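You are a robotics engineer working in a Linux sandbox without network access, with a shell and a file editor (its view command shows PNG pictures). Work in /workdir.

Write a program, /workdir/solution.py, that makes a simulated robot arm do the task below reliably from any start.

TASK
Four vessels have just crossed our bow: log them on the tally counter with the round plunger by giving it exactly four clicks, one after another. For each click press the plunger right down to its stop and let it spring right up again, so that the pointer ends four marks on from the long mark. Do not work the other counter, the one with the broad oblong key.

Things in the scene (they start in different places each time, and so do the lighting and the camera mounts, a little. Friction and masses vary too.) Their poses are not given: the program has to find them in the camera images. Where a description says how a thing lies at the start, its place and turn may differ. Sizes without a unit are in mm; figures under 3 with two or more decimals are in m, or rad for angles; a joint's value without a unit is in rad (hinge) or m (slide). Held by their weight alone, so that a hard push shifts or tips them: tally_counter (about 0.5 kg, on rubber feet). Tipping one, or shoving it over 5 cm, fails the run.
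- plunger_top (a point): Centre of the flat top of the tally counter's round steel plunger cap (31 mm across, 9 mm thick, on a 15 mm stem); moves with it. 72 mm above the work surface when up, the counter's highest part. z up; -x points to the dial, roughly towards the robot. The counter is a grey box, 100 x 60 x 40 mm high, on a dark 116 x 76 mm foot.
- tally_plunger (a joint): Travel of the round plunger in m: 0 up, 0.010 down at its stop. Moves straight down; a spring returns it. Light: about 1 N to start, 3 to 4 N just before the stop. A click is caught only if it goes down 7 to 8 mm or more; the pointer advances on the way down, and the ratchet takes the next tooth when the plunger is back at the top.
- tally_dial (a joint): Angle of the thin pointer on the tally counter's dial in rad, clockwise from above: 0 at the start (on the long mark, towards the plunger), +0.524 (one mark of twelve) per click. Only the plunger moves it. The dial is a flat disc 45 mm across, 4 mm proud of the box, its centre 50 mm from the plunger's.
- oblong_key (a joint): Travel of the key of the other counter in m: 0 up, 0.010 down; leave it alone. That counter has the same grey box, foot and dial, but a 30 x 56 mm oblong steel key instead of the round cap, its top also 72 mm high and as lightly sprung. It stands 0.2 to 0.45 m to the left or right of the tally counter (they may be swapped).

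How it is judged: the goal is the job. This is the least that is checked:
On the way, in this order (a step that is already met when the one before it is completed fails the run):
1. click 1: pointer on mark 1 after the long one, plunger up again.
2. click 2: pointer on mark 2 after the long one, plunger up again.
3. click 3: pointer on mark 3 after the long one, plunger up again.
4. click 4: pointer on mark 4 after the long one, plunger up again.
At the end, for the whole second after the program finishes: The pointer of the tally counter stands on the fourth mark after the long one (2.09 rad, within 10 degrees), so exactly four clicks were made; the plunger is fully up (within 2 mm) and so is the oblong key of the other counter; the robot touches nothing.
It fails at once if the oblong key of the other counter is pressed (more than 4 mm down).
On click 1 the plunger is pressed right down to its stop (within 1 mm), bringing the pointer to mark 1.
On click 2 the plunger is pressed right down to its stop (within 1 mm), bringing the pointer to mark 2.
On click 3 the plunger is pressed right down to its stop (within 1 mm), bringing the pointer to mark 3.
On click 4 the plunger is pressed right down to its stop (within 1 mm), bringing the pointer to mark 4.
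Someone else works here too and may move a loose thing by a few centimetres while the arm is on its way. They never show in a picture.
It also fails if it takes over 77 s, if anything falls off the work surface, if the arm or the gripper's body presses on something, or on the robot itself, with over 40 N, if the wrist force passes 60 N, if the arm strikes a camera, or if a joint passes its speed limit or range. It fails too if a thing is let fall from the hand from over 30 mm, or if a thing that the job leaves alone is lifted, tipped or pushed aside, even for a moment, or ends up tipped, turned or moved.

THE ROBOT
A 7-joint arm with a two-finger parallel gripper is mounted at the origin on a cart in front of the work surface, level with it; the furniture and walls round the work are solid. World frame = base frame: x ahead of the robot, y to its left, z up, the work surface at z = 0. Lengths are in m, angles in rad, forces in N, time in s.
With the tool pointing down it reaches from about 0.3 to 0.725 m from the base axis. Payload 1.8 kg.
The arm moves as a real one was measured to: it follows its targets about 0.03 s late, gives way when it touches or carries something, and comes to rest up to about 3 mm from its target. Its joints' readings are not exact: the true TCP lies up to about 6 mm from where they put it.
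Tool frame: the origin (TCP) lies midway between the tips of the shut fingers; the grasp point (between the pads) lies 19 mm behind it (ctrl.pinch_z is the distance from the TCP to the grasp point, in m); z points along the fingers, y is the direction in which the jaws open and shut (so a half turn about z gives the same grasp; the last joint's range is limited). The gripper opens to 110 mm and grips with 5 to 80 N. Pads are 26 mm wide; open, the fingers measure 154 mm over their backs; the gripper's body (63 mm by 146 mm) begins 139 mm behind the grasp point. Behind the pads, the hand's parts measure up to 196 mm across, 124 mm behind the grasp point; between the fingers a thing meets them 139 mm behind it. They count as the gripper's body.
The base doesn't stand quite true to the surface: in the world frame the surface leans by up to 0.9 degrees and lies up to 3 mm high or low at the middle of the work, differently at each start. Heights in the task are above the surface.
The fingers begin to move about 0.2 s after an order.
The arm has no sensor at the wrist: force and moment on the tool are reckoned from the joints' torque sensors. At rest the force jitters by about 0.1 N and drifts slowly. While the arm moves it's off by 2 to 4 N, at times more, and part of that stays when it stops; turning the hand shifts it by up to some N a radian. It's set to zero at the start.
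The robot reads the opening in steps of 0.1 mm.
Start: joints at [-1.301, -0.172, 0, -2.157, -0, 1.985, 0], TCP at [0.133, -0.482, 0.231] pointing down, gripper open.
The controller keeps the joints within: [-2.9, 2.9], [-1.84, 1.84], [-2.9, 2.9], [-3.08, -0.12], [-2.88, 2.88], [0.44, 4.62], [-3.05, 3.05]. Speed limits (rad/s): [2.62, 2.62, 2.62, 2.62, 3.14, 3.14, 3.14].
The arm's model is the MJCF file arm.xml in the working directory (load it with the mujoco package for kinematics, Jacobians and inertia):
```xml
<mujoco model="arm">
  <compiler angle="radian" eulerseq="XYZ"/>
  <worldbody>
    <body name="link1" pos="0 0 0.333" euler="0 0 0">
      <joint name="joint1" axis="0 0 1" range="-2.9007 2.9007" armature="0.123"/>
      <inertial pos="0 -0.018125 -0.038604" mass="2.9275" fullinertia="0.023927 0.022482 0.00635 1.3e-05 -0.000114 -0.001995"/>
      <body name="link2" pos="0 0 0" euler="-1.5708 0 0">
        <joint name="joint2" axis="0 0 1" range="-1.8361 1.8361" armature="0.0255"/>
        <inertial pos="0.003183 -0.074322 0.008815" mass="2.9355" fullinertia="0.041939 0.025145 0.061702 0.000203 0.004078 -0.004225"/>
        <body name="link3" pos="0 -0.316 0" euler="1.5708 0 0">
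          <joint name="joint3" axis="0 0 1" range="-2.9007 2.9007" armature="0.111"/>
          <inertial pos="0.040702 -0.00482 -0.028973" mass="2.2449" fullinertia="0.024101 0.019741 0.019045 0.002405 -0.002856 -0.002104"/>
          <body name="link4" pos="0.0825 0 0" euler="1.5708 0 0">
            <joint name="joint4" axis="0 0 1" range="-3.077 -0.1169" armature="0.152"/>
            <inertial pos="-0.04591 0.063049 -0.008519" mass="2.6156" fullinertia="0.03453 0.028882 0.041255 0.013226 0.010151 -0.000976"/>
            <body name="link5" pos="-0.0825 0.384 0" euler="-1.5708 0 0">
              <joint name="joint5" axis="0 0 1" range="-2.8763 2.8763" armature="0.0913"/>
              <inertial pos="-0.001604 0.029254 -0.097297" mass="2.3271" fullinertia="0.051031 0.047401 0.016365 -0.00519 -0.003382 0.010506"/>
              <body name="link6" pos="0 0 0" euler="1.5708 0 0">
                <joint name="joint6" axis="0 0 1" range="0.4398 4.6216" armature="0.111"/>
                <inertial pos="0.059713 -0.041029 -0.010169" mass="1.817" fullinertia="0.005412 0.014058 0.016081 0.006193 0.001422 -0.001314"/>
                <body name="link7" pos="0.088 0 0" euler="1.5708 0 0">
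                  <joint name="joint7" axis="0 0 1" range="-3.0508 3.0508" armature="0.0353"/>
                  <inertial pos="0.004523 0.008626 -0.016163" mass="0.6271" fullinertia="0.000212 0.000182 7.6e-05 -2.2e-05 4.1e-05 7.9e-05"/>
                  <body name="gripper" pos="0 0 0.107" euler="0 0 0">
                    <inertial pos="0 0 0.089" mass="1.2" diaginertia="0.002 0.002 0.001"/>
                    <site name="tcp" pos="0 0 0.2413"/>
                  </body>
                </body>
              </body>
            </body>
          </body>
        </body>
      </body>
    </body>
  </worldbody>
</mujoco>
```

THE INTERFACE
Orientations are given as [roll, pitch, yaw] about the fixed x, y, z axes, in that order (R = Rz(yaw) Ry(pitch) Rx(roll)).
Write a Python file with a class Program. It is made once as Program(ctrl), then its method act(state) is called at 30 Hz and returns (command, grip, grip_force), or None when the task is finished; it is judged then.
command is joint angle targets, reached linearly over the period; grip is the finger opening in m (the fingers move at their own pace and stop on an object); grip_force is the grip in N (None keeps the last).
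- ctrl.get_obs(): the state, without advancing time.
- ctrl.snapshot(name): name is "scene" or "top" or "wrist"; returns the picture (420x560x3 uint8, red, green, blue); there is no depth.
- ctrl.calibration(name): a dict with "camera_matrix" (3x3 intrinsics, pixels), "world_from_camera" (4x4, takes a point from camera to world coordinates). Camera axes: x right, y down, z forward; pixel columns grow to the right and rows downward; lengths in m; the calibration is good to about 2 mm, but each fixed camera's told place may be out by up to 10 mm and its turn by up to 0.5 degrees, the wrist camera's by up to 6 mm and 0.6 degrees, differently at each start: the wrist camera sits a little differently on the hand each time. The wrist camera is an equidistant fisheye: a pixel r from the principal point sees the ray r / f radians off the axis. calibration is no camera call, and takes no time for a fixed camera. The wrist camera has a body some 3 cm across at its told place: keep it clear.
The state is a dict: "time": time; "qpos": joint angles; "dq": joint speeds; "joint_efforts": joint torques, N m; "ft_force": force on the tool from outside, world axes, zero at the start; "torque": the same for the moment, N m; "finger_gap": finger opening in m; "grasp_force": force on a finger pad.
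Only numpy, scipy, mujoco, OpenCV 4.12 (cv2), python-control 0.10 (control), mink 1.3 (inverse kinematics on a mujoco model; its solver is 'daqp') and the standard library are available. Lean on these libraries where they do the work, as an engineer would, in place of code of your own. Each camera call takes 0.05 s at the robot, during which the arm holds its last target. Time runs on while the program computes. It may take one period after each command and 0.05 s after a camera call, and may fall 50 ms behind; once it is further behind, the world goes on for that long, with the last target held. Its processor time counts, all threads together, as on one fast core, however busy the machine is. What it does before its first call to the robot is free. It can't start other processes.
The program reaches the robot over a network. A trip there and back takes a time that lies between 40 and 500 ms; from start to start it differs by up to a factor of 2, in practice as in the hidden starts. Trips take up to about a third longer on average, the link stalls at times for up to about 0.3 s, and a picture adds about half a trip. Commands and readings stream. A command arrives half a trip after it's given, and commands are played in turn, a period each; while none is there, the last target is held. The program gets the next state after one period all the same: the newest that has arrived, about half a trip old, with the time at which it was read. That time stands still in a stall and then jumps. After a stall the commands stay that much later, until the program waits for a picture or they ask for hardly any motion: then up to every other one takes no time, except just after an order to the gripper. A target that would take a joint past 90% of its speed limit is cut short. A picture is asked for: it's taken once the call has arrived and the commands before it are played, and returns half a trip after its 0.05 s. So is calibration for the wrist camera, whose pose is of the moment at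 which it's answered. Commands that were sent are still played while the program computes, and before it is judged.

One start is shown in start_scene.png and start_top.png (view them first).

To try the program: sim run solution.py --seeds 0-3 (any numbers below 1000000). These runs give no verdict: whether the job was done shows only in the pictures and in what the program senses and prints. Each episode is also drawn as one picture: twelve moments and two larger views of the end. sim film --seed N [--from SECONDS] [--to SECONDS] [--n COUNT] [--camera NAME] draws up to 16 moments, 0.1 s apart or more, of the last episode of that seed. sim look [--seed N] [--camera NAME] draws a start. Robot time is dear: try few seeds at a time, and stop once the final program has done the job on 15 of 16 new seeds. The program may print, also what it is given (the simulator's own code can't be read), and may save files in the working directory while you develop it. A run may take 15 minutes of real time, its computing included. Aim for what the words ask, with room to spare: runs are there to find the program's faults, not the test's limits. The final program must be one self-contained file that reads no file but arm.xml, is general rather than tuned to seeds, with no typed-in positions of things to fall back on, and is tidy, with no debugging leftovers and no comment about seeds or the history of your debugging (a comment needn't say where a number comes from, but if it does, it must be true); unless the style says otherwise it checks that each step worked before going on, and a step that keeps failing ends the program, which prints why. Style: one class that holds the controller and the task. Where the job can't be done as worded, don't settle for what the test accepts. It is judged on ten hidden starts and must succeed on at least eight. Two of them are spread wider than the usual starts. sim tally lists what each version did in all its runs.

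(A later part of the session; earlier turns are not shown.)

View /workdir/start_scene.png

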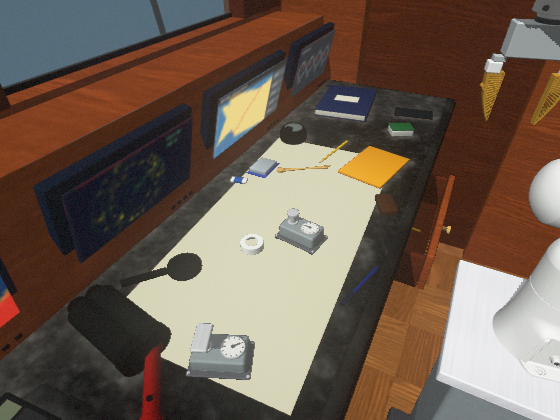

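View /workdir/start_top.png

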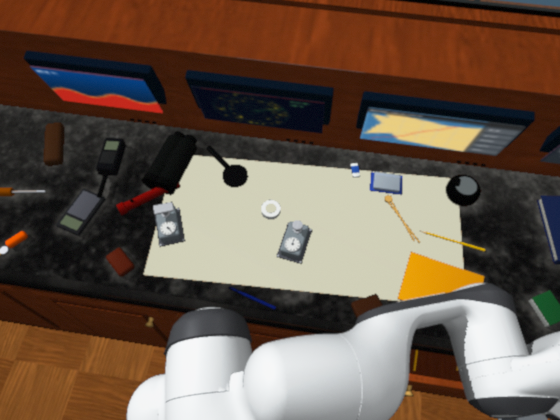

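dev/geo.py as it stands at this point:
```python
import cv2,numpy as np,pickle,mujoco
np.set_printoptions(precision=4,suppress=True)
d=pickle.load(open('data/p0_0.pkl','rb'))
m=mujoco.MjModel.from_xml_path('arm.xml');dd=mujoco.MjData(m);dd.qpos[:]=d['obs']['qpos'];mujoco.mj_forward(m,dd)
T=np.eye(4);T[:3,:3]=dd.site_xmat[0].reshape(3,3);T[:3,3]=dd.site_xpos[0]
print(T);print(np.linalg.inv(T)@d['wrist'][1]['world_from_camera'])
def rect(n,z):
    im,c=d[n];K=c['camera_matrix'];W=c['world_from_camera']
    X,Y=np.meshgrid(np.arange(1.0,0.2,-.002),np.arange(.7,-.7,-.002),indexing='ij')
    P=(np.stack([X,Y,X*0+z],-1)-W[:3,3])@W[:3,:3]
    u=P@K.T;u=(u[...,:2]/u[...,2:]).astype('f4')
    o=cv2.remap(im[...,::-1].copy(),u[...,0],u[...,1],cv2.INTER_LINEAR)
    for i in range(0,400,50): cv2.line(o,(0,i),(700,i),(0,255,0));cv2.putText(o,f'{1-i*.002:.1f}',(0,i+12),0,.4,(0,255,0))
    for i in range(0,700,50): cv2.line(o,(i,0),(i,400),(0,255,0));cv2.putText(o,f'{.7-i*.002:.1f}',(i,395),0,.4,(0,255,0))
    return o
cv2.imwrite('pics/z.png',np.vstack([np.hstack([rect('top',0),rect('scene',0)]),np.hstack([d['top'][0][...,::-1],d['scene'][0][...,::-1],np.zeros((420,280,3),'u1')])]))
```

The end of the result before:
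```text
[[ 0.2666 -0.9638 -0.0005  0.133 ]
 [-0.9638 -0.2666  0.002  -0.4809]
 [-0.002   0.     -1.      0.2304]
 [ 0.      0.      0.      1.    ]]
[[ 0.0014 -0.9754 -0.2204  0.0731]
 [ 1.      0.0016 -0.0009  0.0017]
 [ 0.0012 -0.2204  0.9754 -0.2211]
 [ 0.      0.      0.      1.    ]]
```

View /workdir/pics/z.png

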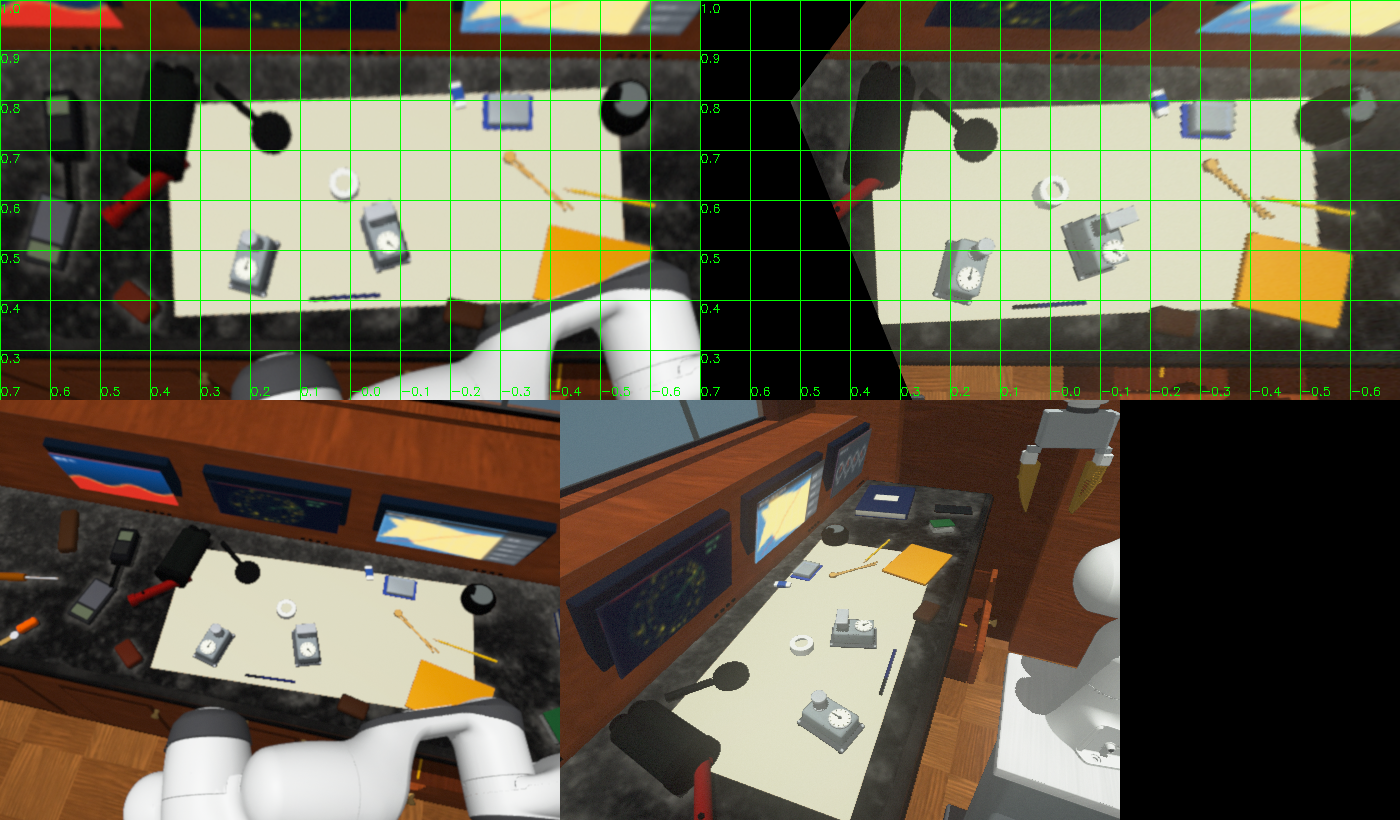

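```bash
cd /workdir; cat > dev/probe1.py <<'E'
import numpy as np, cv2, pickle, time, os, mujoco, mink
from scipy.spatial.transform import Rotation as Rot
class Program:
    def __init__(s, ctrl):
        s.c=ctrl
        s.m=mujoco.MjModel.from_xml_path('arm.xml'); s.cfg=mink.Configuration(s.m)
        s.task=mink.FrameTask('tcp','site',1.,1.); s.post=mink.PostureTask(s.m,cost=[0,0,.1,0,0,0,0])
        s.post.set_target(np.zeros(7))
        s.st=ctrl.get_obs(); s.q=s.st['qpos'].copy(); s.log=[]; s.pics=[]; s.grip=0.11
        s.g=s.run()
    def fk(s,q):
        s.cfg.update(q); return s.cfg.get_transform_frame_to_world('tcp','site').as_matrix()
    def ik(s,p,yaw,q):
        R=Rot.from_euler('xyz',[np.pi,0,yaw]).as_matrix()
        s.task.set_target(mink.SE3.from_rotation_and_translation(mink.SO3.from_matrix(R),np.array(p,float)))
        s.cfg.update(q)
        for i in range(30):
            v=mink.solve_ik(s.cfg,[s.task,s.post],1.,'daqp',damping=1e-4); s.cfg.integrate_inplace(v,1.)
            if np.abs(v).max()<1e-5: break
        return s.cfg.q.copy()
    def mv(s,q,T):
        q0=s.q.copy(); n=int(T*30)
        for i in range(1,n+1):
            u=i/n; s.q=q0+(q-q0)*(10*u**3-15*u**4+6*u**5); yield
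    def wait(s,T):
        for i in range(int(T*30)): yield
    def snap(s):
        im=s.c.snapshot('wrist'); c=s.c.calibration('wrist'); o=s.c.get_obs()
        s.pics.append((im,c,o)); print(o['time'],(np.linalg.inv(s.fk(o['qpos']))@c['world_from_camera'])[:3].round(4).ravel(), (s.fk(o['qpos'])-s.fk(s.q))[:3,3].round(4),o['finger_gap'],o['ft_force'].round(2))
    def run(s):
        p=np.array([.505,.177,.2]); yaw=np.pi
        q=s.ik(p,yaw,np.array([.3,0,0,-2,0,2,-2.8]))
        yield from s.mv(q,3); yield from s.wait(.5); s.snap()
        s.grip=0
        yield from s.wait(1.5); s.snap()
        for z in (.14,.10):
            p[2]=z; yield from s.mv(s.ik(p,yaw,s.q),1); yield from s.wait(.5); s.snap()
        pickle.dump((s.pics,s.log),open('/workdir/data/p1.pkl','wb'))
    def act(s,st):
        s.st=st
        try: next(s.g)
        except StopIteration: return None
        s.log.append((st,s.q.copy()))
        return s.q,s.grip,20
E
sim run dev/probe1.py --seeds 0; python -c "
import cv2,numpy as np,pickle
p,l=pickle.load(open('data/p1.pkl','rb'))
i=[x[0][...,::-1] for x in p]
cv2.imwrite('pics/z.png',np.vstack([np.hstack(i[:2]),np.hstack(i[2:])]))
cv2.imwrite('pics/m.png',cv2.resize(i[3][120:340,170:390],None,fx=5,fy=5,interpolation=cv2.INTER_CUBIC))"
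```

View /workdir/pics/z.png

View /workdir/pics/m.png

```text
seed 0: ran (12.25 s)
  peaks (forces smoothed over 0.04 s; joint_speed as a share of its limit): {'wrist_N': 1.83, 'joint_speed': 0.57}
  printed:
    4.0917 [ 1.400e-03 -9.754e-01 -2.204e-01  7.310e-02  1.000e+00  1.600e-03
     -9.000e-04  1.700e-03  1.300e-03 -2.204e-01  9.754e-01 -2.211e-01] [-0.0008 -0.0013 -0.0003] 0.11003199999999999 [ 3.67 -5.91 -0.9 ]
    6.3083 [ 1.400e-03 -9.754e-01 -2.204e-01  7.310e-02  1.000e+00  1.600e-03
     -9.000e-04  1.700e-03  1.300e-03 -2.204e-01  9.754e-01 -2.211e-01] [-0.0008 -0.0012 -0.0003] 0.000416 [ 3.65 -5.98 -0.94]
    8.575 [ 1.400e-03 -9.754e-01 -2.204e-01  7.310e-02  1.000e+00  1.600e-03
     -9.000e-04  1.700e-03  1.300e-03 -2.204e-01  9.754e-01 -2.211e-01] [-0.0002 -0.0008 -0.0006] 0.000416 [ 3.87 -5.23  0.04]
    10.8 [ 1.400e-03 -9.754e-01 -2.204e-01  7.310e-02  1.000e+00  1.600e-03
     -9.000e-04  1.700e-03  1.300e-03 -2.204e-01  9.754e-01 -2.211e-01] [-0.0003 -0.0007  0.    ] 0.000416 [ 2.62 -6.82  0.99]
seed 0 drawn, picture: /workdir/pics/film_2_0.png
1 run
```

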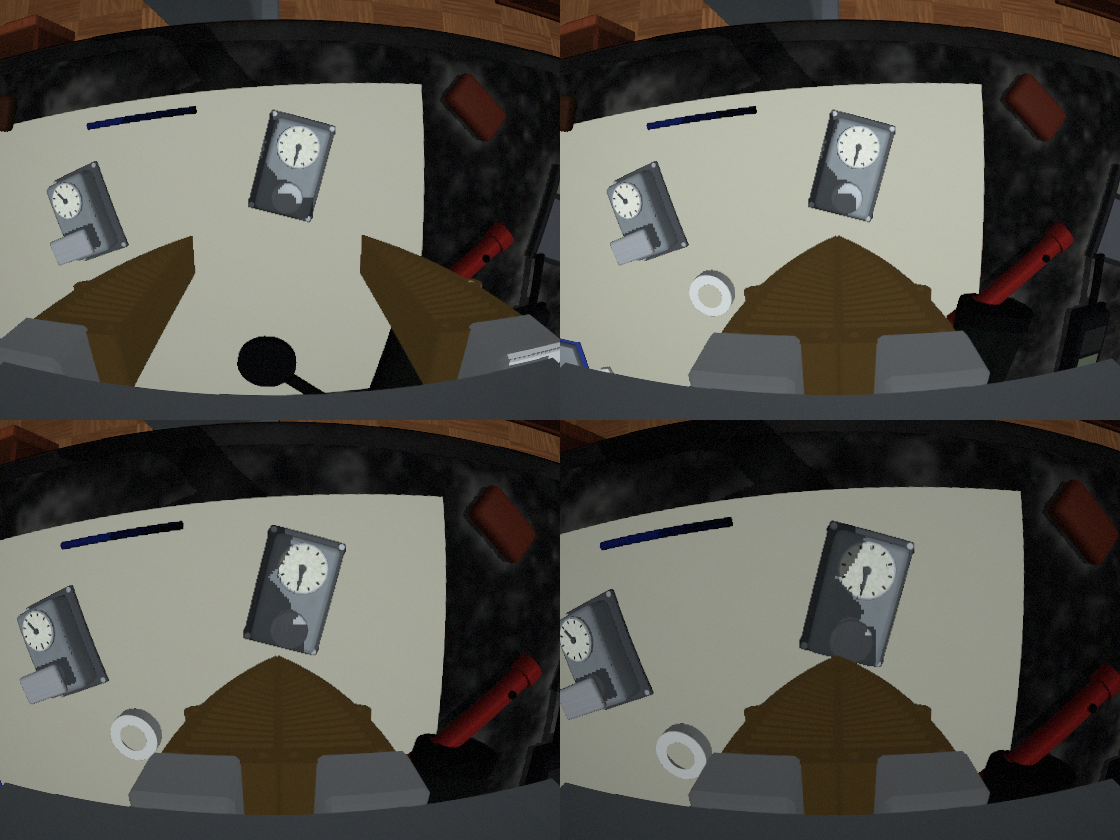

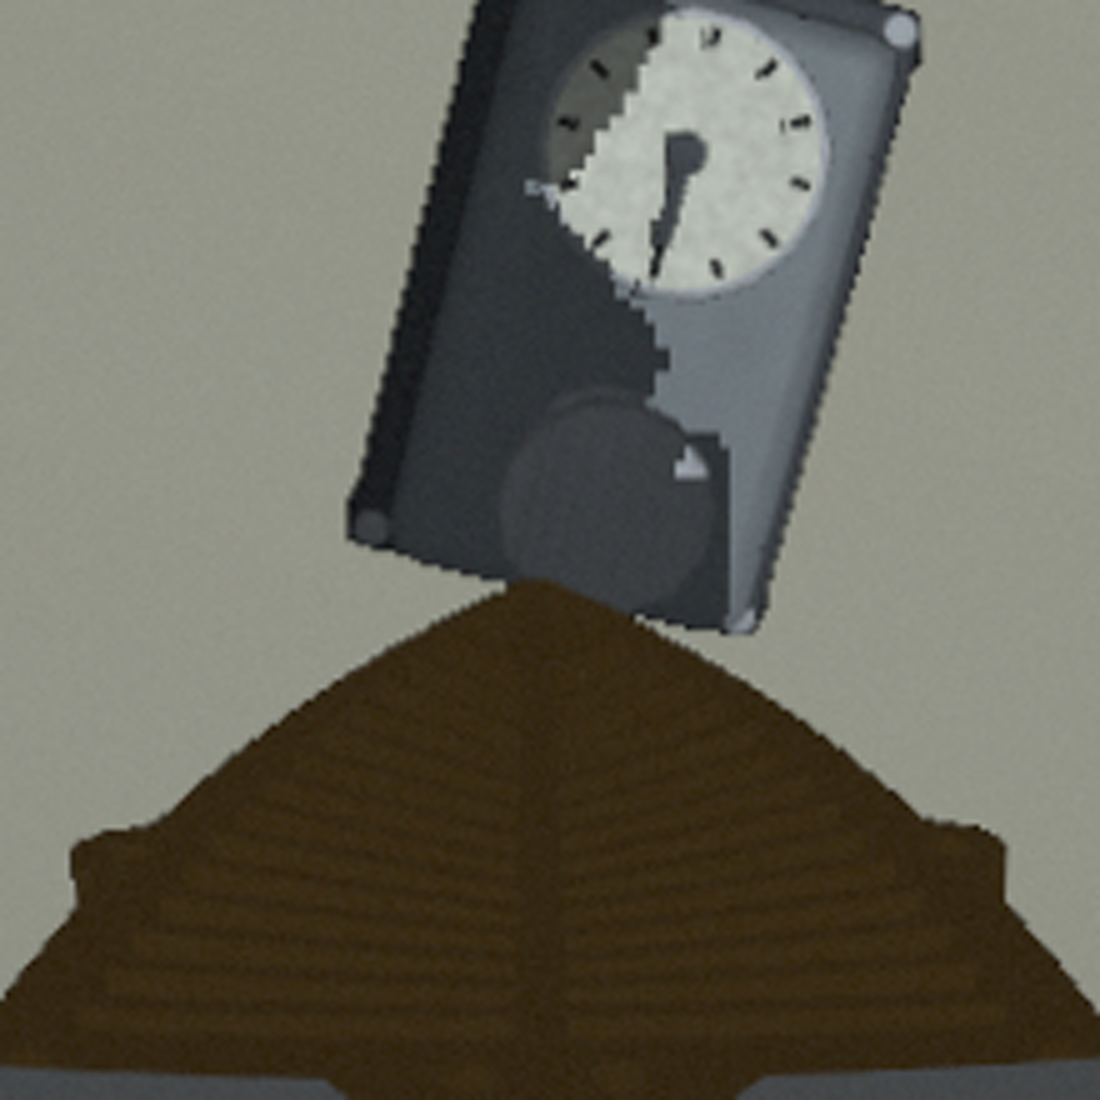

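```bash
cd /workdir; cat > dev/geo2.py <<'E'
import cv2,numpy as np,pickle
p,l=pickle.load(open('data/p1.pkl','rb'))
def rect(im,c,z,cx,cy,yaw):
    K=c['camera_matrix'];W=c['world_from_camera']
    a,b=np.meshgrid(np.arange(-.075,.075,.00025),np.arange(.05,-.05,-.00025))
    X=cx+a*np.cos(yaw)-b*np.sin(yaw);Y=cy+a*np.sin(yaw)+b*np.cos(yaw)
    P=(np.stack([X,Y,X*0+z],-1)-W[:3,3])@W[:3,:3]
    r=np.hypot(P[...,0],P[...,1]);th=np.arctan2(r,P[...,2])
    u=(P[...,:2]*(th/r)[...,None]*K[0,0]+K[:2,2]).astype('f4')
    o=cv2.remap(im[...,::-1].copy(),u[...,0],u[...,1],cv2.INTER_CUBIC)
    o=(255*(o/255.)**.6).astype('u1')
    for i in range(20,600,40): o[::4,i]=(0,255,0)
    for i in range(0,400,40): o[i,::4]=(0,255,0)
    return o
cv2.imwrite('pics/z.png',np.vstack([np.hstack([rect(*p[k][:2],z,.47,.197,-.25) for k in (0,2)]) for z in (.004,.044,.072)]))
E
python dev/geo2.py
```

View /workdir/pics/z.png

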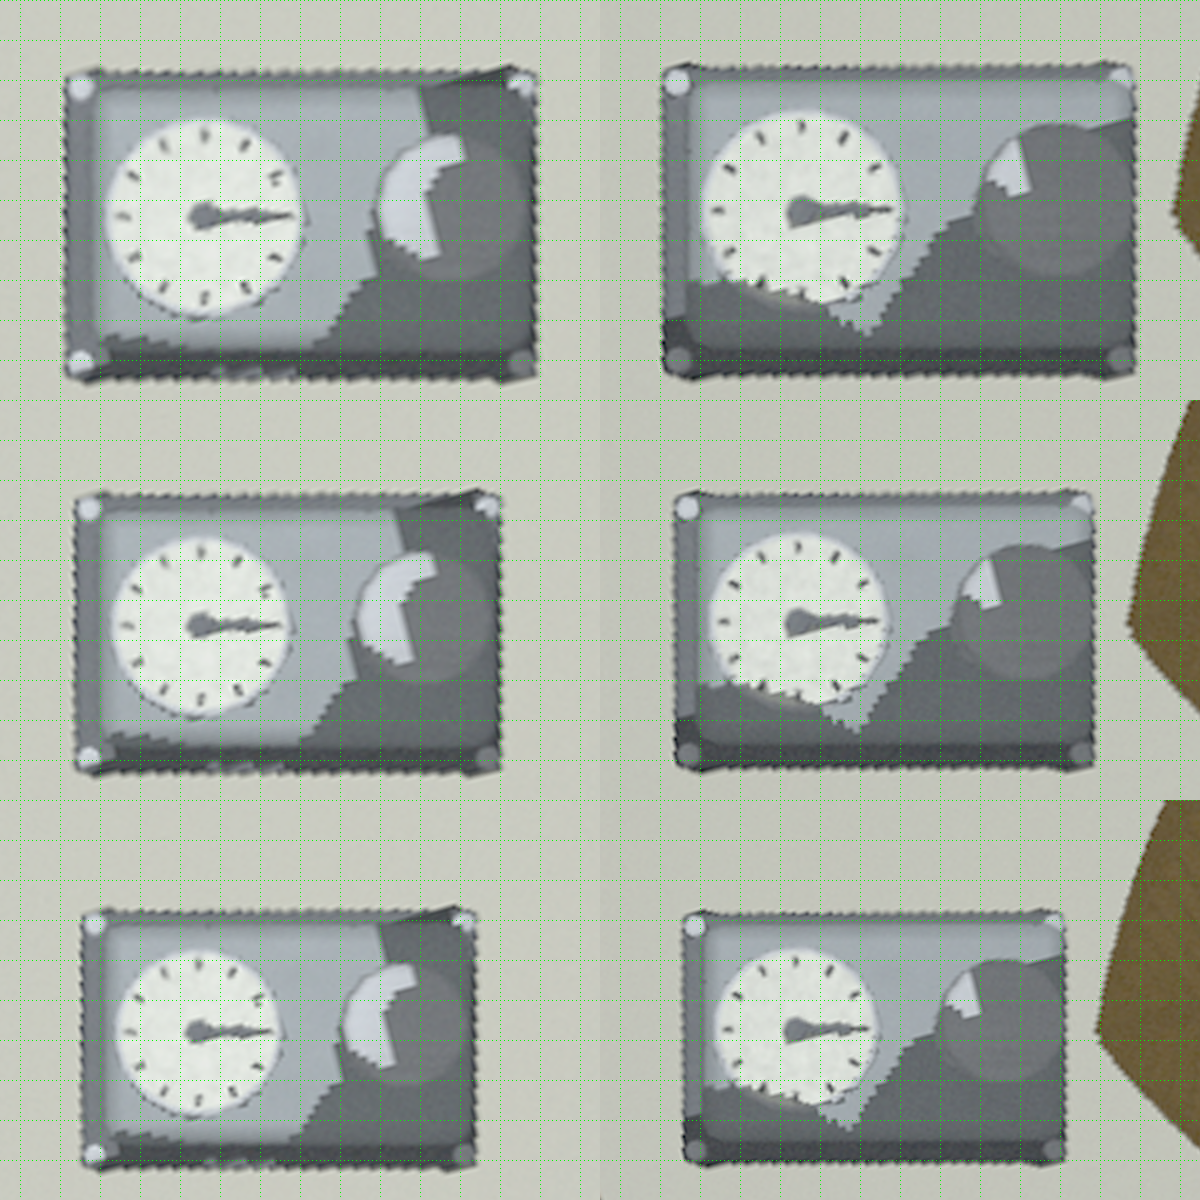

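```bash
cd /workdir; cat > solution.py <<'E'
"""Give the tally counter with the round plunger exactly four clicks.

The fixed cameras find the counters and the wrist camera picks out the one with the round cap.
The shut fingertips press the cap until the force shows its stop and then lift clear. After every
press a wrist picture reads the pointer and aims the next press.

A counter's pose is (x, y, z, yaw): the point of the surface under the centre of its dial, and the
direction from the dial to the key.
"""
from types import SimpleNamespace

import cv2
import mink
import mujoco
import numpy as np
from scipy.ndimage import map_coordinates, maximum_filter
from scipy.optimize import least_squares
from scipy.spatial.transform import Rotation

CLICKS = 4
RATE = 30
TIME_LIMIT = 77.0

# The counters (m).
FOOT_SIZE, FOOT_HEIGHT, FOOT_OFFSET = (0.116, 0.076), 0.004, 0.025
DIAL_RADIUS, DIAL_HEIGHT, MARKS = 0.0225, 0.044, 12
KEY_OFFSET, KEY_HEIGHT = 0.050, 0.072
CAP_RADIUS, OBLONG_SIZE, TRAVEL = 0.0155, (0.030, 0.056), 0.010

# Vision.
SEARCH_CENTRE, SEARCH_HALF = (0.53, 0.0), (0.27, 0.56)  # the surface within reach
GRID = 0.002
MIN_MATCH = 0.45       # edge support of dial and foot that makes a counter
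MIN_ROUNDNESS = 0.15   # lead of the round outline over the oblong one
MIN_POINTER = 0.15     # log contrast of the pointer against the dial
FINGER_APEX = np.array([0.007, 0.0, 0.0])  # corner of the shut fingertips nearest the camera

# Motion.
REACH = (0.32, 0.73)
LOOKOUT, HOVER = 0.12, 0.025  # fingertip heights above the key
JOINT_SPEED, WRIST_SPEED, TOOL_SPEED = 1.2, 1.8, 0.15
MAX_WRIST_TURN = 2.8
AIM_TOLERANCE = 0.003

# Pressing.
STOP_FORCE = 11.0      # N, well above the spring's 4 N plus the error of the force reading
PRESS_SPEED = 0.04
PRESS_STEP = 0.002
HEIGHT_DOUBT = 0.010   # how far the stop may lie from where the camera puts it
TRIES = 3


class Program:
    def __init__(self, ctrl):
        self.ctrl = ctrl
        model = mujoco.MjModel.from_xml_path("arm.xml")
        self.arm = mink.Configuration(model)
        self.tool_task = mink.FrameTask("tcp", "site", position_cost=1.0, orientation_cost=1.0)
        self.elbow_task = mink.PostureTask(model, cost=[0, 0, 0.1, 0, 0, 0, 0])
        self.elbow_task.set_target(np.zeros(model.nq))

        self.dial_edge = self.circle(0.0, DIAL_RADIUS, DIAL_HEIGHT)
        self.foot_edge = self.rectangle(FOOT_OFFSET, FOOT_SIZE, FOOT_HEIGHT)
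        self.cap_edge = self.circle(KEY_OFFSET, CAP_RADIUS, KEY_HEIGHT)
        self.oblong_edge = self.rectangle(KEY_OFFSET, OBLONG_SIZE, KEY_HEIGHT)

        self.state = ctrl.get_obs()
        self.target = np.array(self.state["qpos"])
        self.wrist_lens = None
        self.camera_on_hand = None
        self.counter = None
        self.stop_height = None
        self.steps = self.run()

    def act(self, state):
        self.state = state
        try:
            next(self.steps)
        except StopIteration:
            return None
        return self.target.copy(), 0.0, 40.0

    # ------------------------------------------------------------------ the task

    def run(self):
        """The whole job, as a generator that yields once per control period."""
        try:
            yield from self.find_tally_counter()
            yield from self.calibrate_on_fingertips()
            yield from self.make_clicks()
            print(f"Done: the pointer stands on mark {CLICKS}.")
        except RuntimeError as reason:
            print(f"Stopped: {reason}.")
        tip = self.tool_pose(self.target)[:3, 3]
        tip[2] = max(tip[2], KEY_HEIGHT + LOOKOUT / 2)
        yield from self.move_straight(tip)
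        yield from self.hold(0.3)

    def find_tally_counter(self):
        """Visit the likely places until the wrist camera sees the counter with the round cap."""
        seen = [counter for name in ("top", "scene")
                for counter in self.detect(self.take_view(name), SEARCH_CENTRE, SEARCH_HALF)]
        seen.sort(key=lambda counter: -counter.match - counter.roundness)
        places = [self.key_top(counter.pose)[:2] for counter in seen]
        places += [np.mean(REACH) * np.array([np.cos(a), np.sin(a)]) for a in (-0.4, 0.0, 0.4)]
        visited = []
        for place in places:
            if any(np.linalg.norm(place - other) < 0.05 for other in visited):
                continue
            visited.append(place)
            self.check_time()
            yield from self.travel(place)
            if (yield from self.look(place, 0.15)) is not None:
                return
        raise RuntimeError("no counter with a round plunger was found")

    def calibrate_on_fingertips(self):
        """Shift the wrist camera's told place so that it sees the fingertips where they are."""
        yield from self.move_straight(self.key_top(self.counter) + [0, 0, HOVER])
        yield from self.hold(0.3)
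        view = self.take_view("wrist")
        tool = view.pose @ np.linalg.inv(self.camera_on_hand)
        apex = tool[:3, :3] @ FINGER_APEX + tool[:3, 3]
        expected = self.project(view, apex)
        found = self.find_apex(view, expected)
        if found is None:
            print("The fingertips were not made out; using the wrist camera's told place.")
            return
        shift = (expected - found) * self.pixel_size(view, apex)
        self.camera_on_hand[:3, 3] += self.camera_on_hand[:3, :2] @ shift

    def make_clicks(self):
        mark = yield from self.aim_and_read(0)
        if mark != 0:
            raise RuntimeError(f"the pointer starts on mark {mark}, not on the long mark")
        for click in range(1, CLICKS + 1):
            for _ in range(TRIES):
                self.check_time()
                force = yield from self.press()
                mark = yield from self.aim_and_read(click)
                if mark != click - 1:
                    break
                self.stop_height = None
                print(f"Click {click}: the pointer did not move.")
            if mark != click:
                raise RuntimeError(f"the pointer is on mark {mark} after trying click {click}")
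            if force < STOP_FORCE:
                raise RuntimeError(f"click {click} was caught but the plunger's stop was not felt")
            print(f"Click {click}: {force:.0f} N at the stop, pointer on mark {mark}.")

    def aim_and_read(self, expected):
        """Hover over the cap, following the counter if it was moved; return the pointer's mark.

        A lost counter or an unexpected reading is looked at again from higher up.
        """
        readings = []
        height = HOVER
        for _ in range(3 * TRIES):
            self.check_time()
            yield from self.move_straight(self.key_top(self.counter) + [0, 0, height])
            view = yield from self.look(self.key_top(self.counter)[:2], 0.12)
            mark = None if view is None else self.read_pointer(view, self.counter)
            readings.append(mark)
            agreed = mark is not None and (mark == expected or readings.count(mark) >= TRIES)
            if not agreed:
                height = LOOKOUT if height == HOVER else HOVER
                continue
            miss = self.key_top(self.counter) - self.tool_pose(self.target)[:3, 3]
            if np.linalg.norm(miss[:2]) < 2 * AIM_TOLERANCE and -miss[2] < 2 * HOVER:
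                return mark
            height = HOVER
        raise RuntimeError(f"could not line up on the plunger and read the pointer: {readings}")

    def press(self):
        """Push the plunger to its stop and lift clear; return the force at the deepest point.

        The last millimetres go in steps, each awaited, so the link's delay cannot add force.
        """
        top = self.key_top(self.counter)
        top[:2] += (self.tool_pose(self.target) - self.tool_pose(self.state["qpos"]))[:2, 3]
        start = top + [0, 0, HEIGHT_DOUBT]
        yield from self.move_straight(start, PRESS_SPEED)
        unloaded = yield from self.upward_force()

        height = top[2] - TRAVEL + HEIGHT_DOUBT / 2
        if self.stop_height is not None:
            height = self.stop_height
        while True:
            yield from self.move_straight([*top[:2], height], PRESS_SPEED)
            force = (yield from self.upward_force()) - unloaded
            if force >= STOP_FORCE or height < top[2] - TRAVEL - 2 * HEIGHT_DOUBT:
                break
            height -= PRESS_STEP
        self.stop_height = height if force >= STOP_FORCE else None
        yield from self.move_straight(top + [0, 0, HOVER], 2 * PRESS_SPEED)
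        return force

    def look(self, place, span):
        """Update the tally counter's pose from a wrist picture; return the view, or None."""
        yield from self.hold(0.3)
        view = self.take_view("wrist")
        for counter in self.detect(view, place, (span, span)):
            pose = self.refine(view, counter.pose)
            if abs(pose[2]) < 0.025 and self.roundness(view, pose) > MIN_ROUNDNESS:
                self.counter = pose
                return view
        return None

    def check_time(self):
        if self.state["time"] > TIME_LIMIT - 5.0:
            raise RuntimeError("time has run out")

    # ------------------------------------------------------------------ the arm

    def tool_pose(self, joints):
        self.arm.update(np.asarray(joints))
        return self.arm.get_transform_frame_to_world("tcp", "site").as_matrix()

    def solve_joints(self, position, rotation, guess):
        goal = mink.SE3.from_rotation_and_translation(mink.SO3.from_matrix(rotation), position)
        self.tool_task.set_target(goal)
        self.arm.update(guess)
        for _ in range(50):
            step = mink.solve_ik(self.arm, [self.tool_task, self.elbow_task], 1.0, "daqp", 1e-3)
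            self.arm.integrate_inplace(step, 1.0)
            if np.abs(step).max() < 1e-4:
                break
        if np.linalg.norm(self.tool_task.compute_error(self.arm)) > 0.001:
            raise RuntimeError(f"the arm cannot reach {np.round(position, 3)}")
        return self.arm.q

    def travel(self, place):
        """Swing to the lookout above a place, with the wrist camera on the robot's side."""
        bearing = np.arctan2(place[1], place[0])
        radius = np.clip(np.linalg.norm(place), *REACH)
        side = np.sign(self.target[6]) if abs(self.target[6]) > 1.0 else -np.copysign(1, bearing)
        guess = self.target.copy()
        guess[0] = bearing
        guess[6] = np.clip(bearing + side * np.pi, -MAX_WRIST_TURN, MAX_WRIST_TURN)
        rotation = Rotation.from_euler("xyz", [np.pi, 0, bearing - guess[6]]).as_matrix()
        position = np.array([radius * np.cos(bearing), radius * np.sin(bearing),
                             KEY_HEIGHT + LOOKOUT])
        goal = self.solve_joints(position, rotation, guess)
        speeds = np.array([JOINT_SPEED] * 6 + [WRIST_SPEED])
        start = self.target.copy()
        for share in self.ramp(np.max(np.abs(goal - start) / speeds), 0.8):
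            self.target = start + share * (goal - start)
            yield

    def move_straight(self, position, speed=TOOL_SPEED):
        """Move the fingertips along a line, keeping the hand's orientation."""
        start = self.tool_pose(self.target)
        way = np.asarray(position) - start[:3, 3]
        if np.linalg.norm(way) < 2e-4:
            return
        for share in self.ramp(np.linalg.norm(way) / speed, 0.2):
            self.target = self.solve_joints(start[:3, 3] + share * way, start[:3, :3], self.target)
            yield

    @staticmethod
    def ramp(time_at_peak_speed, least_time):
        """Minimum-jerk progress from 0 to 1, one value per period."""
        periods = int(np.ceil(max(1.875 * time_at_peak_speed, least_time) * RATE))
        u = np.arange(1, periods + 1) / periods
        return u ** 3 * (10 - 15 * u + 6 * u ** 2)

    @staticmethod
    def hold(seconds):
        for _ in range(round(seconds * RATE)):
            yield

    def upward_force(self):
        """The vertical force on the tool once every command given so far has been played."""
        yield from self.hold(0.15)
        self.ctrl.calibration("wrist")  # a round trip that queues behind the commands
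        samples = []
        for _ in range(3):
            yield
            samples.append(self.state["ft_force"][2])
        return np.median(samples)

    # ------------------------------------------------------------------ the counter's model

    @staticmethod
    def circle(offset, radius, height, count=40):
        """Points and outward normals of a level circle in the counter's frame."""
        angles = np.linspace(0, 2 * np.pi, count, endpoint=False)
        normals = np.column_stack([np.cos(angles), np.sin(angles), np.zeros(count)])
        return radius * normals + [offset, 0, height], normals

    @staticmethod
    def rectangle(offset, size, height):
        """Points and outward normals of a level rectangle, leaving out its corners."""
        points, normals = [], []
        axes = np.eye(3)
        for across, along in ((0, 1), (1, 0)):
            for sign in (-1, 1):
                for share in np.linspace(-0.38, 0.38, round(size[along] / 0.004)):
                    points.append(sign * size[across] / 2 * axes[across]
                                  + share * size[along] * axes[along])
                    normals.append(sign * axes[across])
        return np.array(points) + [offset, 0, height], np.array(normals)

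    @staticmethod
    def placed(edge, poses):
        """World points and normals of an edge, for one pose or an array of poses."""
        poses = np.asarray(poses)
        turn = Rotation.from_rotvec(poses[..., 3:] * [0, 0, 1]).inv().as_matrix()
        return edge[0] @ turn + poses[..., None, :3], edge[1] @ turn

    @staticmethod
    def key_top(pose):
        return pose[:3] + [KEY_OFFSET * np.cos(pose[3]), KEY_OFFSET * np.sin(pose[3]), KEY_HEIGHT]

    # ------------------------------------------------------------------ the cameras

    def take_view(self, name):
        """A picture with its camera model. Log brightness gives equal contrast in shade and sun."""
        image = self.ctrl.snapshot(name)
        if name == "wrist":
            self.state = self.ctrl.get_obs()
            tool = self.tool_pose(self.state["qpos"])
            if self.camera_on_hand is None:
                told = self.ctrl.calibration(name)
                self.wrist_lens = told["camera_matrix"]
                self.camera_on_hand = np.linalg.inv(tool) @ told["world_from_camera"]
            lens, pose = self.wrist_lens, tool @ self.camera_on_hand
        else:
            told = self.ctrl.calibration(name)
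            lens, pose = told["camera_matrix"], told["world_from_camera"]
        grey = cv2.cvtColor(image.astype(np.float32), cv2.COLOR_RGB2GRAY)
        return SimpleNamespace(image=image, lens=lens, pose=pose, fisheye=name == "wrist",
                               level=cv2.GaussianBlur(np.log(grey + 8), (0, 0), 0.7))

    @staticmethod
    def project(view, points):
        local = (points - view.pose[:3, 3]) @ view.pose[:3, :3]
        if view.fisheye:
            off_axis = np.hypot(local[..., :1], local[..., 1:2]) + 1e-12
            scale = np.arctan2(off_axis, local[..., 2:]) / off_axis
        else:
            scale = 1 / np.maximum(local[..., 2:], 1e-6)
        return local[..., :2] * scale * np.diag(view.lens)[:2] + view.lens[:2, 2]

    @staticmethod
    def pixel_size(view, point):
        return np.linalg.norm(point - view.pose[:3, 3]) / view.lens[0, 0]

    def sample(self, view, points):
        pixels = self.project(view, points)
        return map_coordinates(view.level, [pixels[..., 1], pixels[..., 0]], order=1, mode="nearest")

    def gradients(self, view, edge, poses):
        """The step in log brightness across an edge (inside minus outside) and along it."""
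        points, normals = self.placed(edge, poses)
        reach = max(self.pixel_size(view, points.reshape(-1, 3)[0]), 0.0012)
        return [self.sample(view, points - reach * way) - self.sample(view, points + reach * way)
                for way in (normals, np.cross(normals, [0, 0, 1]))]

    def foot_in_sight(self, view, poses):
        """Which points of the foot's edge are not hidden behind the box."""
        points, normals = self.placed(self.foot_edge, poses)
        sight = view.pose[:3, 3] - points
        return np.sum(sight * normals, axis=-1) > -0.18 * sight[..., 2]

    def detect(self, view, centre, half):
        """Counters in a region, best first: bright discs that have a counter's foot round them."""
        xs, ys = (np.arange(c - h, c + h, GRID) for c, h in zip(centre, half))
        plane = np.stack(np.broadcast_arrays(xs[:, None], ys, DIAL_HEIGHT), axis=-1)
        level = self.sample(view, plane)
        slopes = np.gradient(cv2.GaussianBlur(level, (0, 0), 0.7))
        strength = np.sqrt(slopes[0] ** 2 + slopes[1] ** 2 + 0.04 ** 2)
        offsets = np.mgrid[-14:15, -14:15] * GRID
        radii = np.hypot(*offsets) + 1e-9
        ring = np.exp(-((radii - DIAL_RADIUS) / GRID) ** 2)
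        disc = sum(cv2.filter2D(slope / strength, -1, -ring / ring.sum() * offset / radii)
                   for slope, offset in zip(slopes, offsets))
        peaks = np.argwhere((disc == maximum_filter(disc, 15)) & (disc > MIN_MATCH / 2))

        trials = np.array([[dx, dy, 0, yaw] for dx in (-GRID, 0, GRID) for dy in (-GRID, 0, GRID)
                           for yaw in np.radians(np.arange(-90, 91, 3))])
        counters = []
        for i, j in sorted(peaks, key=lambda peak: -disc[tuple(peak)])[:5]:
            poses = trials + [xs[i], ys[j], 0, 0]
            across, along = self.gradients(view, self.foot_edge, poses)
            support = -across * np.abs(across) / (across ** 2 + 4 * along ** 2 + 0.15 ** 2)
            foot = np.average(support, axis=1, weights=self.foot_in_sight(view, poses))
            match, pose = (disc[i, j] + foot.max()) / 2, poses[foot.argmax()]
            if match > MIN_MATCH:
                counters.append(SimpleNamespace(pose=pose, match=match,
                                                roundness=self.roundness(view, pose)))
        return sorted(counters, key=lambda counter: -counter.match)

    def roundness(self, view, pose):
        """How much better the round cap's outline fits the picture than the oblong key's."""
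        shifts = np.linspace(-0.003, 0.003, 7)
        poses = pose + [[dx, dy, 0, 0] for dx in shifts for dy in shifts]
        fits = []
        for edge in (self.cap_edge, self.oblong_edge):
            across, along = self.gradients(view, edge, poses)
            support = (across ** 2 - along ** 2) / (across ** 2 + 4 * along ** 2 + 0.06 ** 2)
            fits.append(support.mean(axis=1).max())
        return fits[0] - fits[1]

    def refine(self, view, pose):
        """Fit the pose, height included, to the edges of the dial and the foot."""
        for span in (0.005, 0.003, 0.002):
            seen = self.foot_in_sight(view, pose)
            edge = [np.vstack([dial, foot[seen]])
                    for dial, foot in zip(self.dial_edge, self.foot_edge)]
            brighter_outside = np.r_[-np.ones(len(self.dial_edge[0])), np.ones(seen.sum())]
            points, normals = self.placed(edge, pose)
            offsets = np.arange(-span, span, 0.0002)
            lines = points[:, None] + offsets[:, None] * normals[:, None]
            outward = 0.0007 * normals[:, None]
            steps = np.exp(self.sample(view, lines + outward))
            steps -= np.exp(self.sample(view, lines - outward))
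            steps *= brighter_outside[:, None]
            found = self.project(view, points + offsets[steps.argmax(axis=1), None] * normals)
            weights = np.clip(steps.max(axis=1) / 15, 0, 1)
            tangents = self.project(view, points + 0.001 * np.cross(normals, [0, 0, 1]))
            tangents -= self.project(view, points)
            ways = tangents[:, ::-1] * [1, -1] / np.linalg.norm(tangents, axis=1, keepdims=True)

            def misfit(trial):
                pixels = self.project(view, self.placed(edge, trial)[0])
                return np.r_[weights * np.sum((pixels - found) * ways, axis=1), trial[2] / 0.015]

            pose = least_squares(misfit, pose, loss="cauchy", f_scale=0.7, x_scale="jac",
                                 max_nfev=15).x
        return pose

    def read_pointer(self, view, pose):
        """The mark, clockwise from the long one, at which a thin dark line points; or None."""
        angles = np.radians(np.arange(0, 360, 2))
        heading = pose[3] - angles
        ways = np.column_stack([np.cos(heading), np.sin(heading), 0 * heading])[:, None]
        lines = pose[:3] + [0, 0, DIAL_HEIGHT] + np.linspace(0.007, 0.015, 9)[:, None] * ways
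        aside = 0.003 * np.cross(ways, [0, 0, 1])
        sides = np.minimum(self.sample(view, lines + aside), self.sample(view, lines - aside))
        darkness = np.clip(sides - self.sample(view, lines), 0, None).mean(axis=1)
        if darkness.max() < MIN_POINTER:
            return None
        return round(angles[darkness.argmax()] * MARKS / (2 * np.pi)) % MARKS

    @staticmethod
    def find_apex(view, expected):
        """The pixel at the point of the shut ochre fingers, near the expected one; or None."""
        half = 30
        corner = np.round(expected).astype(int) - half
        patch = view.image[corner[1]:corner[1] + 2 * half, corner[0]:corner[0] + 2 * half]
        red, _, blue = cv2.split(cv2.GaussianBlur(patch.astype(np.float32), (0, 0), 0.8))
        ochre = (red - blue) / (red + blue + 10) > 0.2
        _, labels = cv2.connectedComponents(ochre.astype(np.uint8))
        if not labels[-1, half]:
            return None
        rows, columns = np.nonzero(labels == labels[-1, half])
        apex = corner + [columns[rows <= rows.min() + 4].mean(), rows.min()]
        return apex if np.linalg.norm(apex - expected) < 18 else None
E
cat > dev/off.py <<'E'
import sys,pickle,time,numpy as np,cv2
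sys.path.insert(0,'/workdir')
import solution as S
from types import SimpleNamespace as NS
np.set_printoptions(precision=4,suppress=True,linewidth=160)
class C:
    def get_obs(s): return {'qpos':np.zeros(7)}
P=S.Program(C())
def mk(im,c,fish):
    grey=cv2.cvtColor(im.astype('f4'),cv2.COLOR_RGB2GRAY)
    return NS(image=im,lens=c['camera_matrix'],pose=c['world_from_camera'],fisheye=fish,level=cv2.GaussianBlur(np.log(grey+8),(0,0),.7))
E
cat > dev/t1.py <<'E'
from off import *
d=pickle.load(open('data/p0_0.pkl','rb'))
S.MIN_MATCH=.3
def show(v,n):
    t=time.process_time();r=P.detect(v,S.SEARCH_CENTRE,S.SEARCH_HALF);print(n,round(time.process_time()-t,2),[(c.pose[[0,1,3]].round(2).tolist(),round(float(c.match),2),round(float(c.roundness),2)) for c in r])
for n in ('top','scene'): show(mk(*d[n],False),n)
for i in range(3,15): show(mk(cv2.imread(f'pics/look_{i}.png')[...,::-1].copy(),d['top'][1],False),i)
p,l=pickle.load(open('data/p1.pkl','rb'))
for im,c,o in p:
    v=mk(im,c,True);t=time.process_time()
    for k in P.detect(v,(.5,.1),(.2,.2)):
        q=P.refine(v,k.pose);print(k.pose,round(k.match,2),q,P.key_top(q),round(P.roundness(v,q),2),P.read_pointer(v,q))
    T=P.tool_pose(o['qpos']);e=P.project(v,T[:3,:3]@S.FINGER_APEX+T[:3,3]);print(time.process_time()-t,e,P.find_apex(v,e))
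E
python dev/t1.py
```

```text
top 0.17 [([0.44, 0.2, -0.26], 0.89, 0.26), ([0.5, -0.08, 0.31], 0.87, -0.3), ([0.76, -0.54, -0.84], 0.62, -0.11), ([0.47, 0.44, -1.57], 0.58, -0.21), ([0.55, 0.45, -1.52], 0.5, 0.08)]
scene 0.16 [([0.43, 0.19, -0.26], 0.8, 0.3), ([0.48, -0.08, 0.31], 0.71, -0.23), ([0.75, -0.54, -1.26], 0.55, -0.01), ([0.79, -0.16, -1.05], 0.4, 0.1), ([0.74, -0.19, -0.89], 0.31, 0.06)]
3 0.16 [([0.6, -0.14, -0.37], 0.88, -0.5), ([0.57, 0.14, -0.31], 0.85, 0.43), ([0.47, 0.44, -1.57], 0.57, 0.08), ([0.56, 0.45, -1.47], 0.53, 0.15), ([0.77, 0.18, 0.63], 0.47, 0.12)]
4 0.16 [([0.44, 0.16, -0.52], 0.88, 0.28), ([0.77, -0.53, -0.68], 0.64, -0.07), ([0.48, 0.44, -1.52], 0.57, -0.06), ([0.37, -0.15, 1.05], 0.45, -0.13), ([0.57, 0.45, -1.52], 0.45, 0.03)]
5 0.16 [([0.56, -0.16, 0.16], 0.81, 0.16), ([0.43, 0.17, 0.42], 0.79, -0.41), ([0.43, 0.45, -1.47], 0.6, -0.08), ([0.59, 0.55, -1.1], 0.51, -0.13), ([0.51, 0.47, -1.57], 0.4, -0.06)]
6 0.16 [([0.51, -0.26, -0.37], 0.89, 0.29), ([0.65, 0.08, -0.52], 0.82, -0.27), ([0.78, -0.51, -0.68], 0.65, -0.09), ([0.46, 0.43, -1.47], 0.59, 0.05), ([0.35, -0.2, -0.79], 0.57, 0.01)]
7 0.16 [([0.5, 0.12, 0.1], 0.79, 0.2), ([0.6, -0.17, 0.05], 0.79, -0.2), ([0.77, -0.52, -0.68], 0.6, 0.1), ([0.6, 0.47, -1.57], 0.47, 0.1), ([0.68, 0.54, 1.41], 0.46, 0.12)]
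8 0.16 [([0.57, 0.1, -0.16], 0.87, -0.45), ([0.45, 0.47, -1.47], 0.62, -0.17), ([0.77, 0.22, 0.68], 0.48, 0.16), ([0.41, -0.19, -0.52], 0.48, 0.23), ([0.53, 0.49, -1.57], 0.42, -0.03)]
9 0.16 [([0.62, -0.16, 0.05], 0.87, -0.22), ([0.52, 0.2, 0.37], 0.86, 0.29), ([0.44, 0.44, -1.52], 0.59, 0.13), ([0.52, 0.46, -1.47], 0.5, 0.09), ([0.75, -0.54, 0.68], 0.47, 0.01)]
10 0.15 [([0.53, -0.11, 0.21], 0.89, 0.18), ([0.55, 0.15, 0.31], 0.88, -0.2), ([0.49, 0.43, -1.57], 0.57, -0.18), ([0.78, 0.54, 1.52], 0.56, -0.05), ([0.57, 0.44, -1.52], 0.52, 0.01)]
11 0.14 [([0.48, -0.2, -0.16], 0.87, -0.41), ([0.57, 0.15, 0.05], 0.83, 0.25), ([0.61, -0.54, 0.16], 0.66, 0.03), ([0.6, 0.55, -1.57], 0.46, -0.13), ([0.74, -0.52, -1.47], 0.46, 0.15)]
12 0.11 [([0.55, -0.19, -0.47], 0.91, -0.36), ([0.61, 0.09, -0.58], 0.88, 0.23), ([0.46, 0.44, -1.52], 0.6, -0.1), ([0.54, 0.46, -1.52], 0.53, -0.04), ([0.6, 0.41, 0.1], 0.52, -0.04)]
13 0.1 [([0.61, -0.05, 0.05], 0.83, -0.22), ([0.5, 0.28, 0.05], 0.82, 0.27), ([0.49, 0.45, -1.52], 0.61, -0.05), ([0.76, -0.52, -0.68], 0.52, -0.0), ([0.48, -0.53, -0.31], 0.39, -0.09)]
14 0.1 [([0.55, -0.06, -0.1], 0.84, 0.19), ([0.6, 0.27, -0.31], 0.84, -0.21), ([0.51, 0.45, -1.57], 0.49, -0.17), ([0.59, 0.46, -1.41], 0.36, 0.04), ([0.68, 0.52, 1.57], 0.36, 0.1)]
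[ 0.444   0.198   0.     -0.2618] 0.88 [ 0.4432  0.1968  0.0082 -0.2476] [0.4917 0.1845 0.0802] -0.03 0
[ 0.5    -0.082   0.      0.3142] 0.73 [ 0.4977 -0.0752  0.01    0.3222] [ 0.5451 -0.0593  0.082 ] -0.55 5
[ 0.338   0.148   0.     -1.5184] 0.54 [ 0.3383  0.1473  0.0043 -1.5166] [0.341  0.0974 0.0763] -0.1 None
[ 0.36   -0.03    0.      1.2043] 0.32 [ 0.356  -0.0352 -0.0099  1.167 ] [0.3756 0.0108 0.0621] 0.08 None
0.16435594200000025 [276.2471 238.3812] None
[ 0.444   0.198   0.     -0.2618] 0.88 [ 0.4432  0.1968  0.0083 -0.2475] [0.4917 0.1845 0.0803] -0.03 0
[ 0.5    -0.082   0.      0.3142] 0.74 [ 0.4976 -0.0751  0.0101  0.3228] [ 0.5451 -0.0593  0.0821] -0.56 5
[ 0.392   0.212   0.     -0.2618] 0.37 [ 0.3926  0.2094  0.0102 -0.2471] [0.4411 0.1972 0.0822] -0.3 None
[ 0.358  -0.03    0.      1.2566] 0.32 [ 0.3534 -0.0392 -0.0145  1.2556] [0.3689 0.0084 0.0575] -0.03 None
0.19750732400000004 [276.2508 238.3842] [276.9 237. ]
[ 0.442   0.2     0.     -0.2618] 0.87 [ 0.4429  0.1979  0.0084 -0.245 ] [0.4914 0.1858 0.0804] 0.02 0
[ 0.498  -0.08    0.      0.3142] 0.81 [ 0.4976 -0.0749  0.0083  0.3283] [ 0.5449 -0.0588  0.0803] -0.5 5
[ 0.336   0.152   0.     -1.5184] 0.57 [ 0.3392  0.1551  0.0159 -1.5099] [0.3423 0.1052 0.0879] 0.2 None
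[ 0.36   -0.028   0.      1.2566] 0.31 [ 0.3569 -0.0284 -0.0033  1.2096] [0.3745 0.0184 0.0687] 0.03 None
0.16207299299999978 [276.2433 238.3714] [276.9 237. ]
[ 0.442   0.2     0.     -0.2618] 0.91 [ 0.4424  0.1985  0.0041 -0.2491] [0.4909 0.1862 0.0761] -0.04 0
[ 0.498  -0.08    0.      0.3142] 0.78 [ 0.4972 -0.0735  0.0085  0.3244] [ 0.5446 -0.0576  0.0805] -0.45 5
[ 0.362  -0.026   0.      1.4137] 0.32 [ 0.3642 -0.0242  0.0051  1.4249] [0.3714 0.0253 0.0771] -0.06 None
0.1541022660000002 [276.2426 238.3874] [277.0441 236.    ]
```

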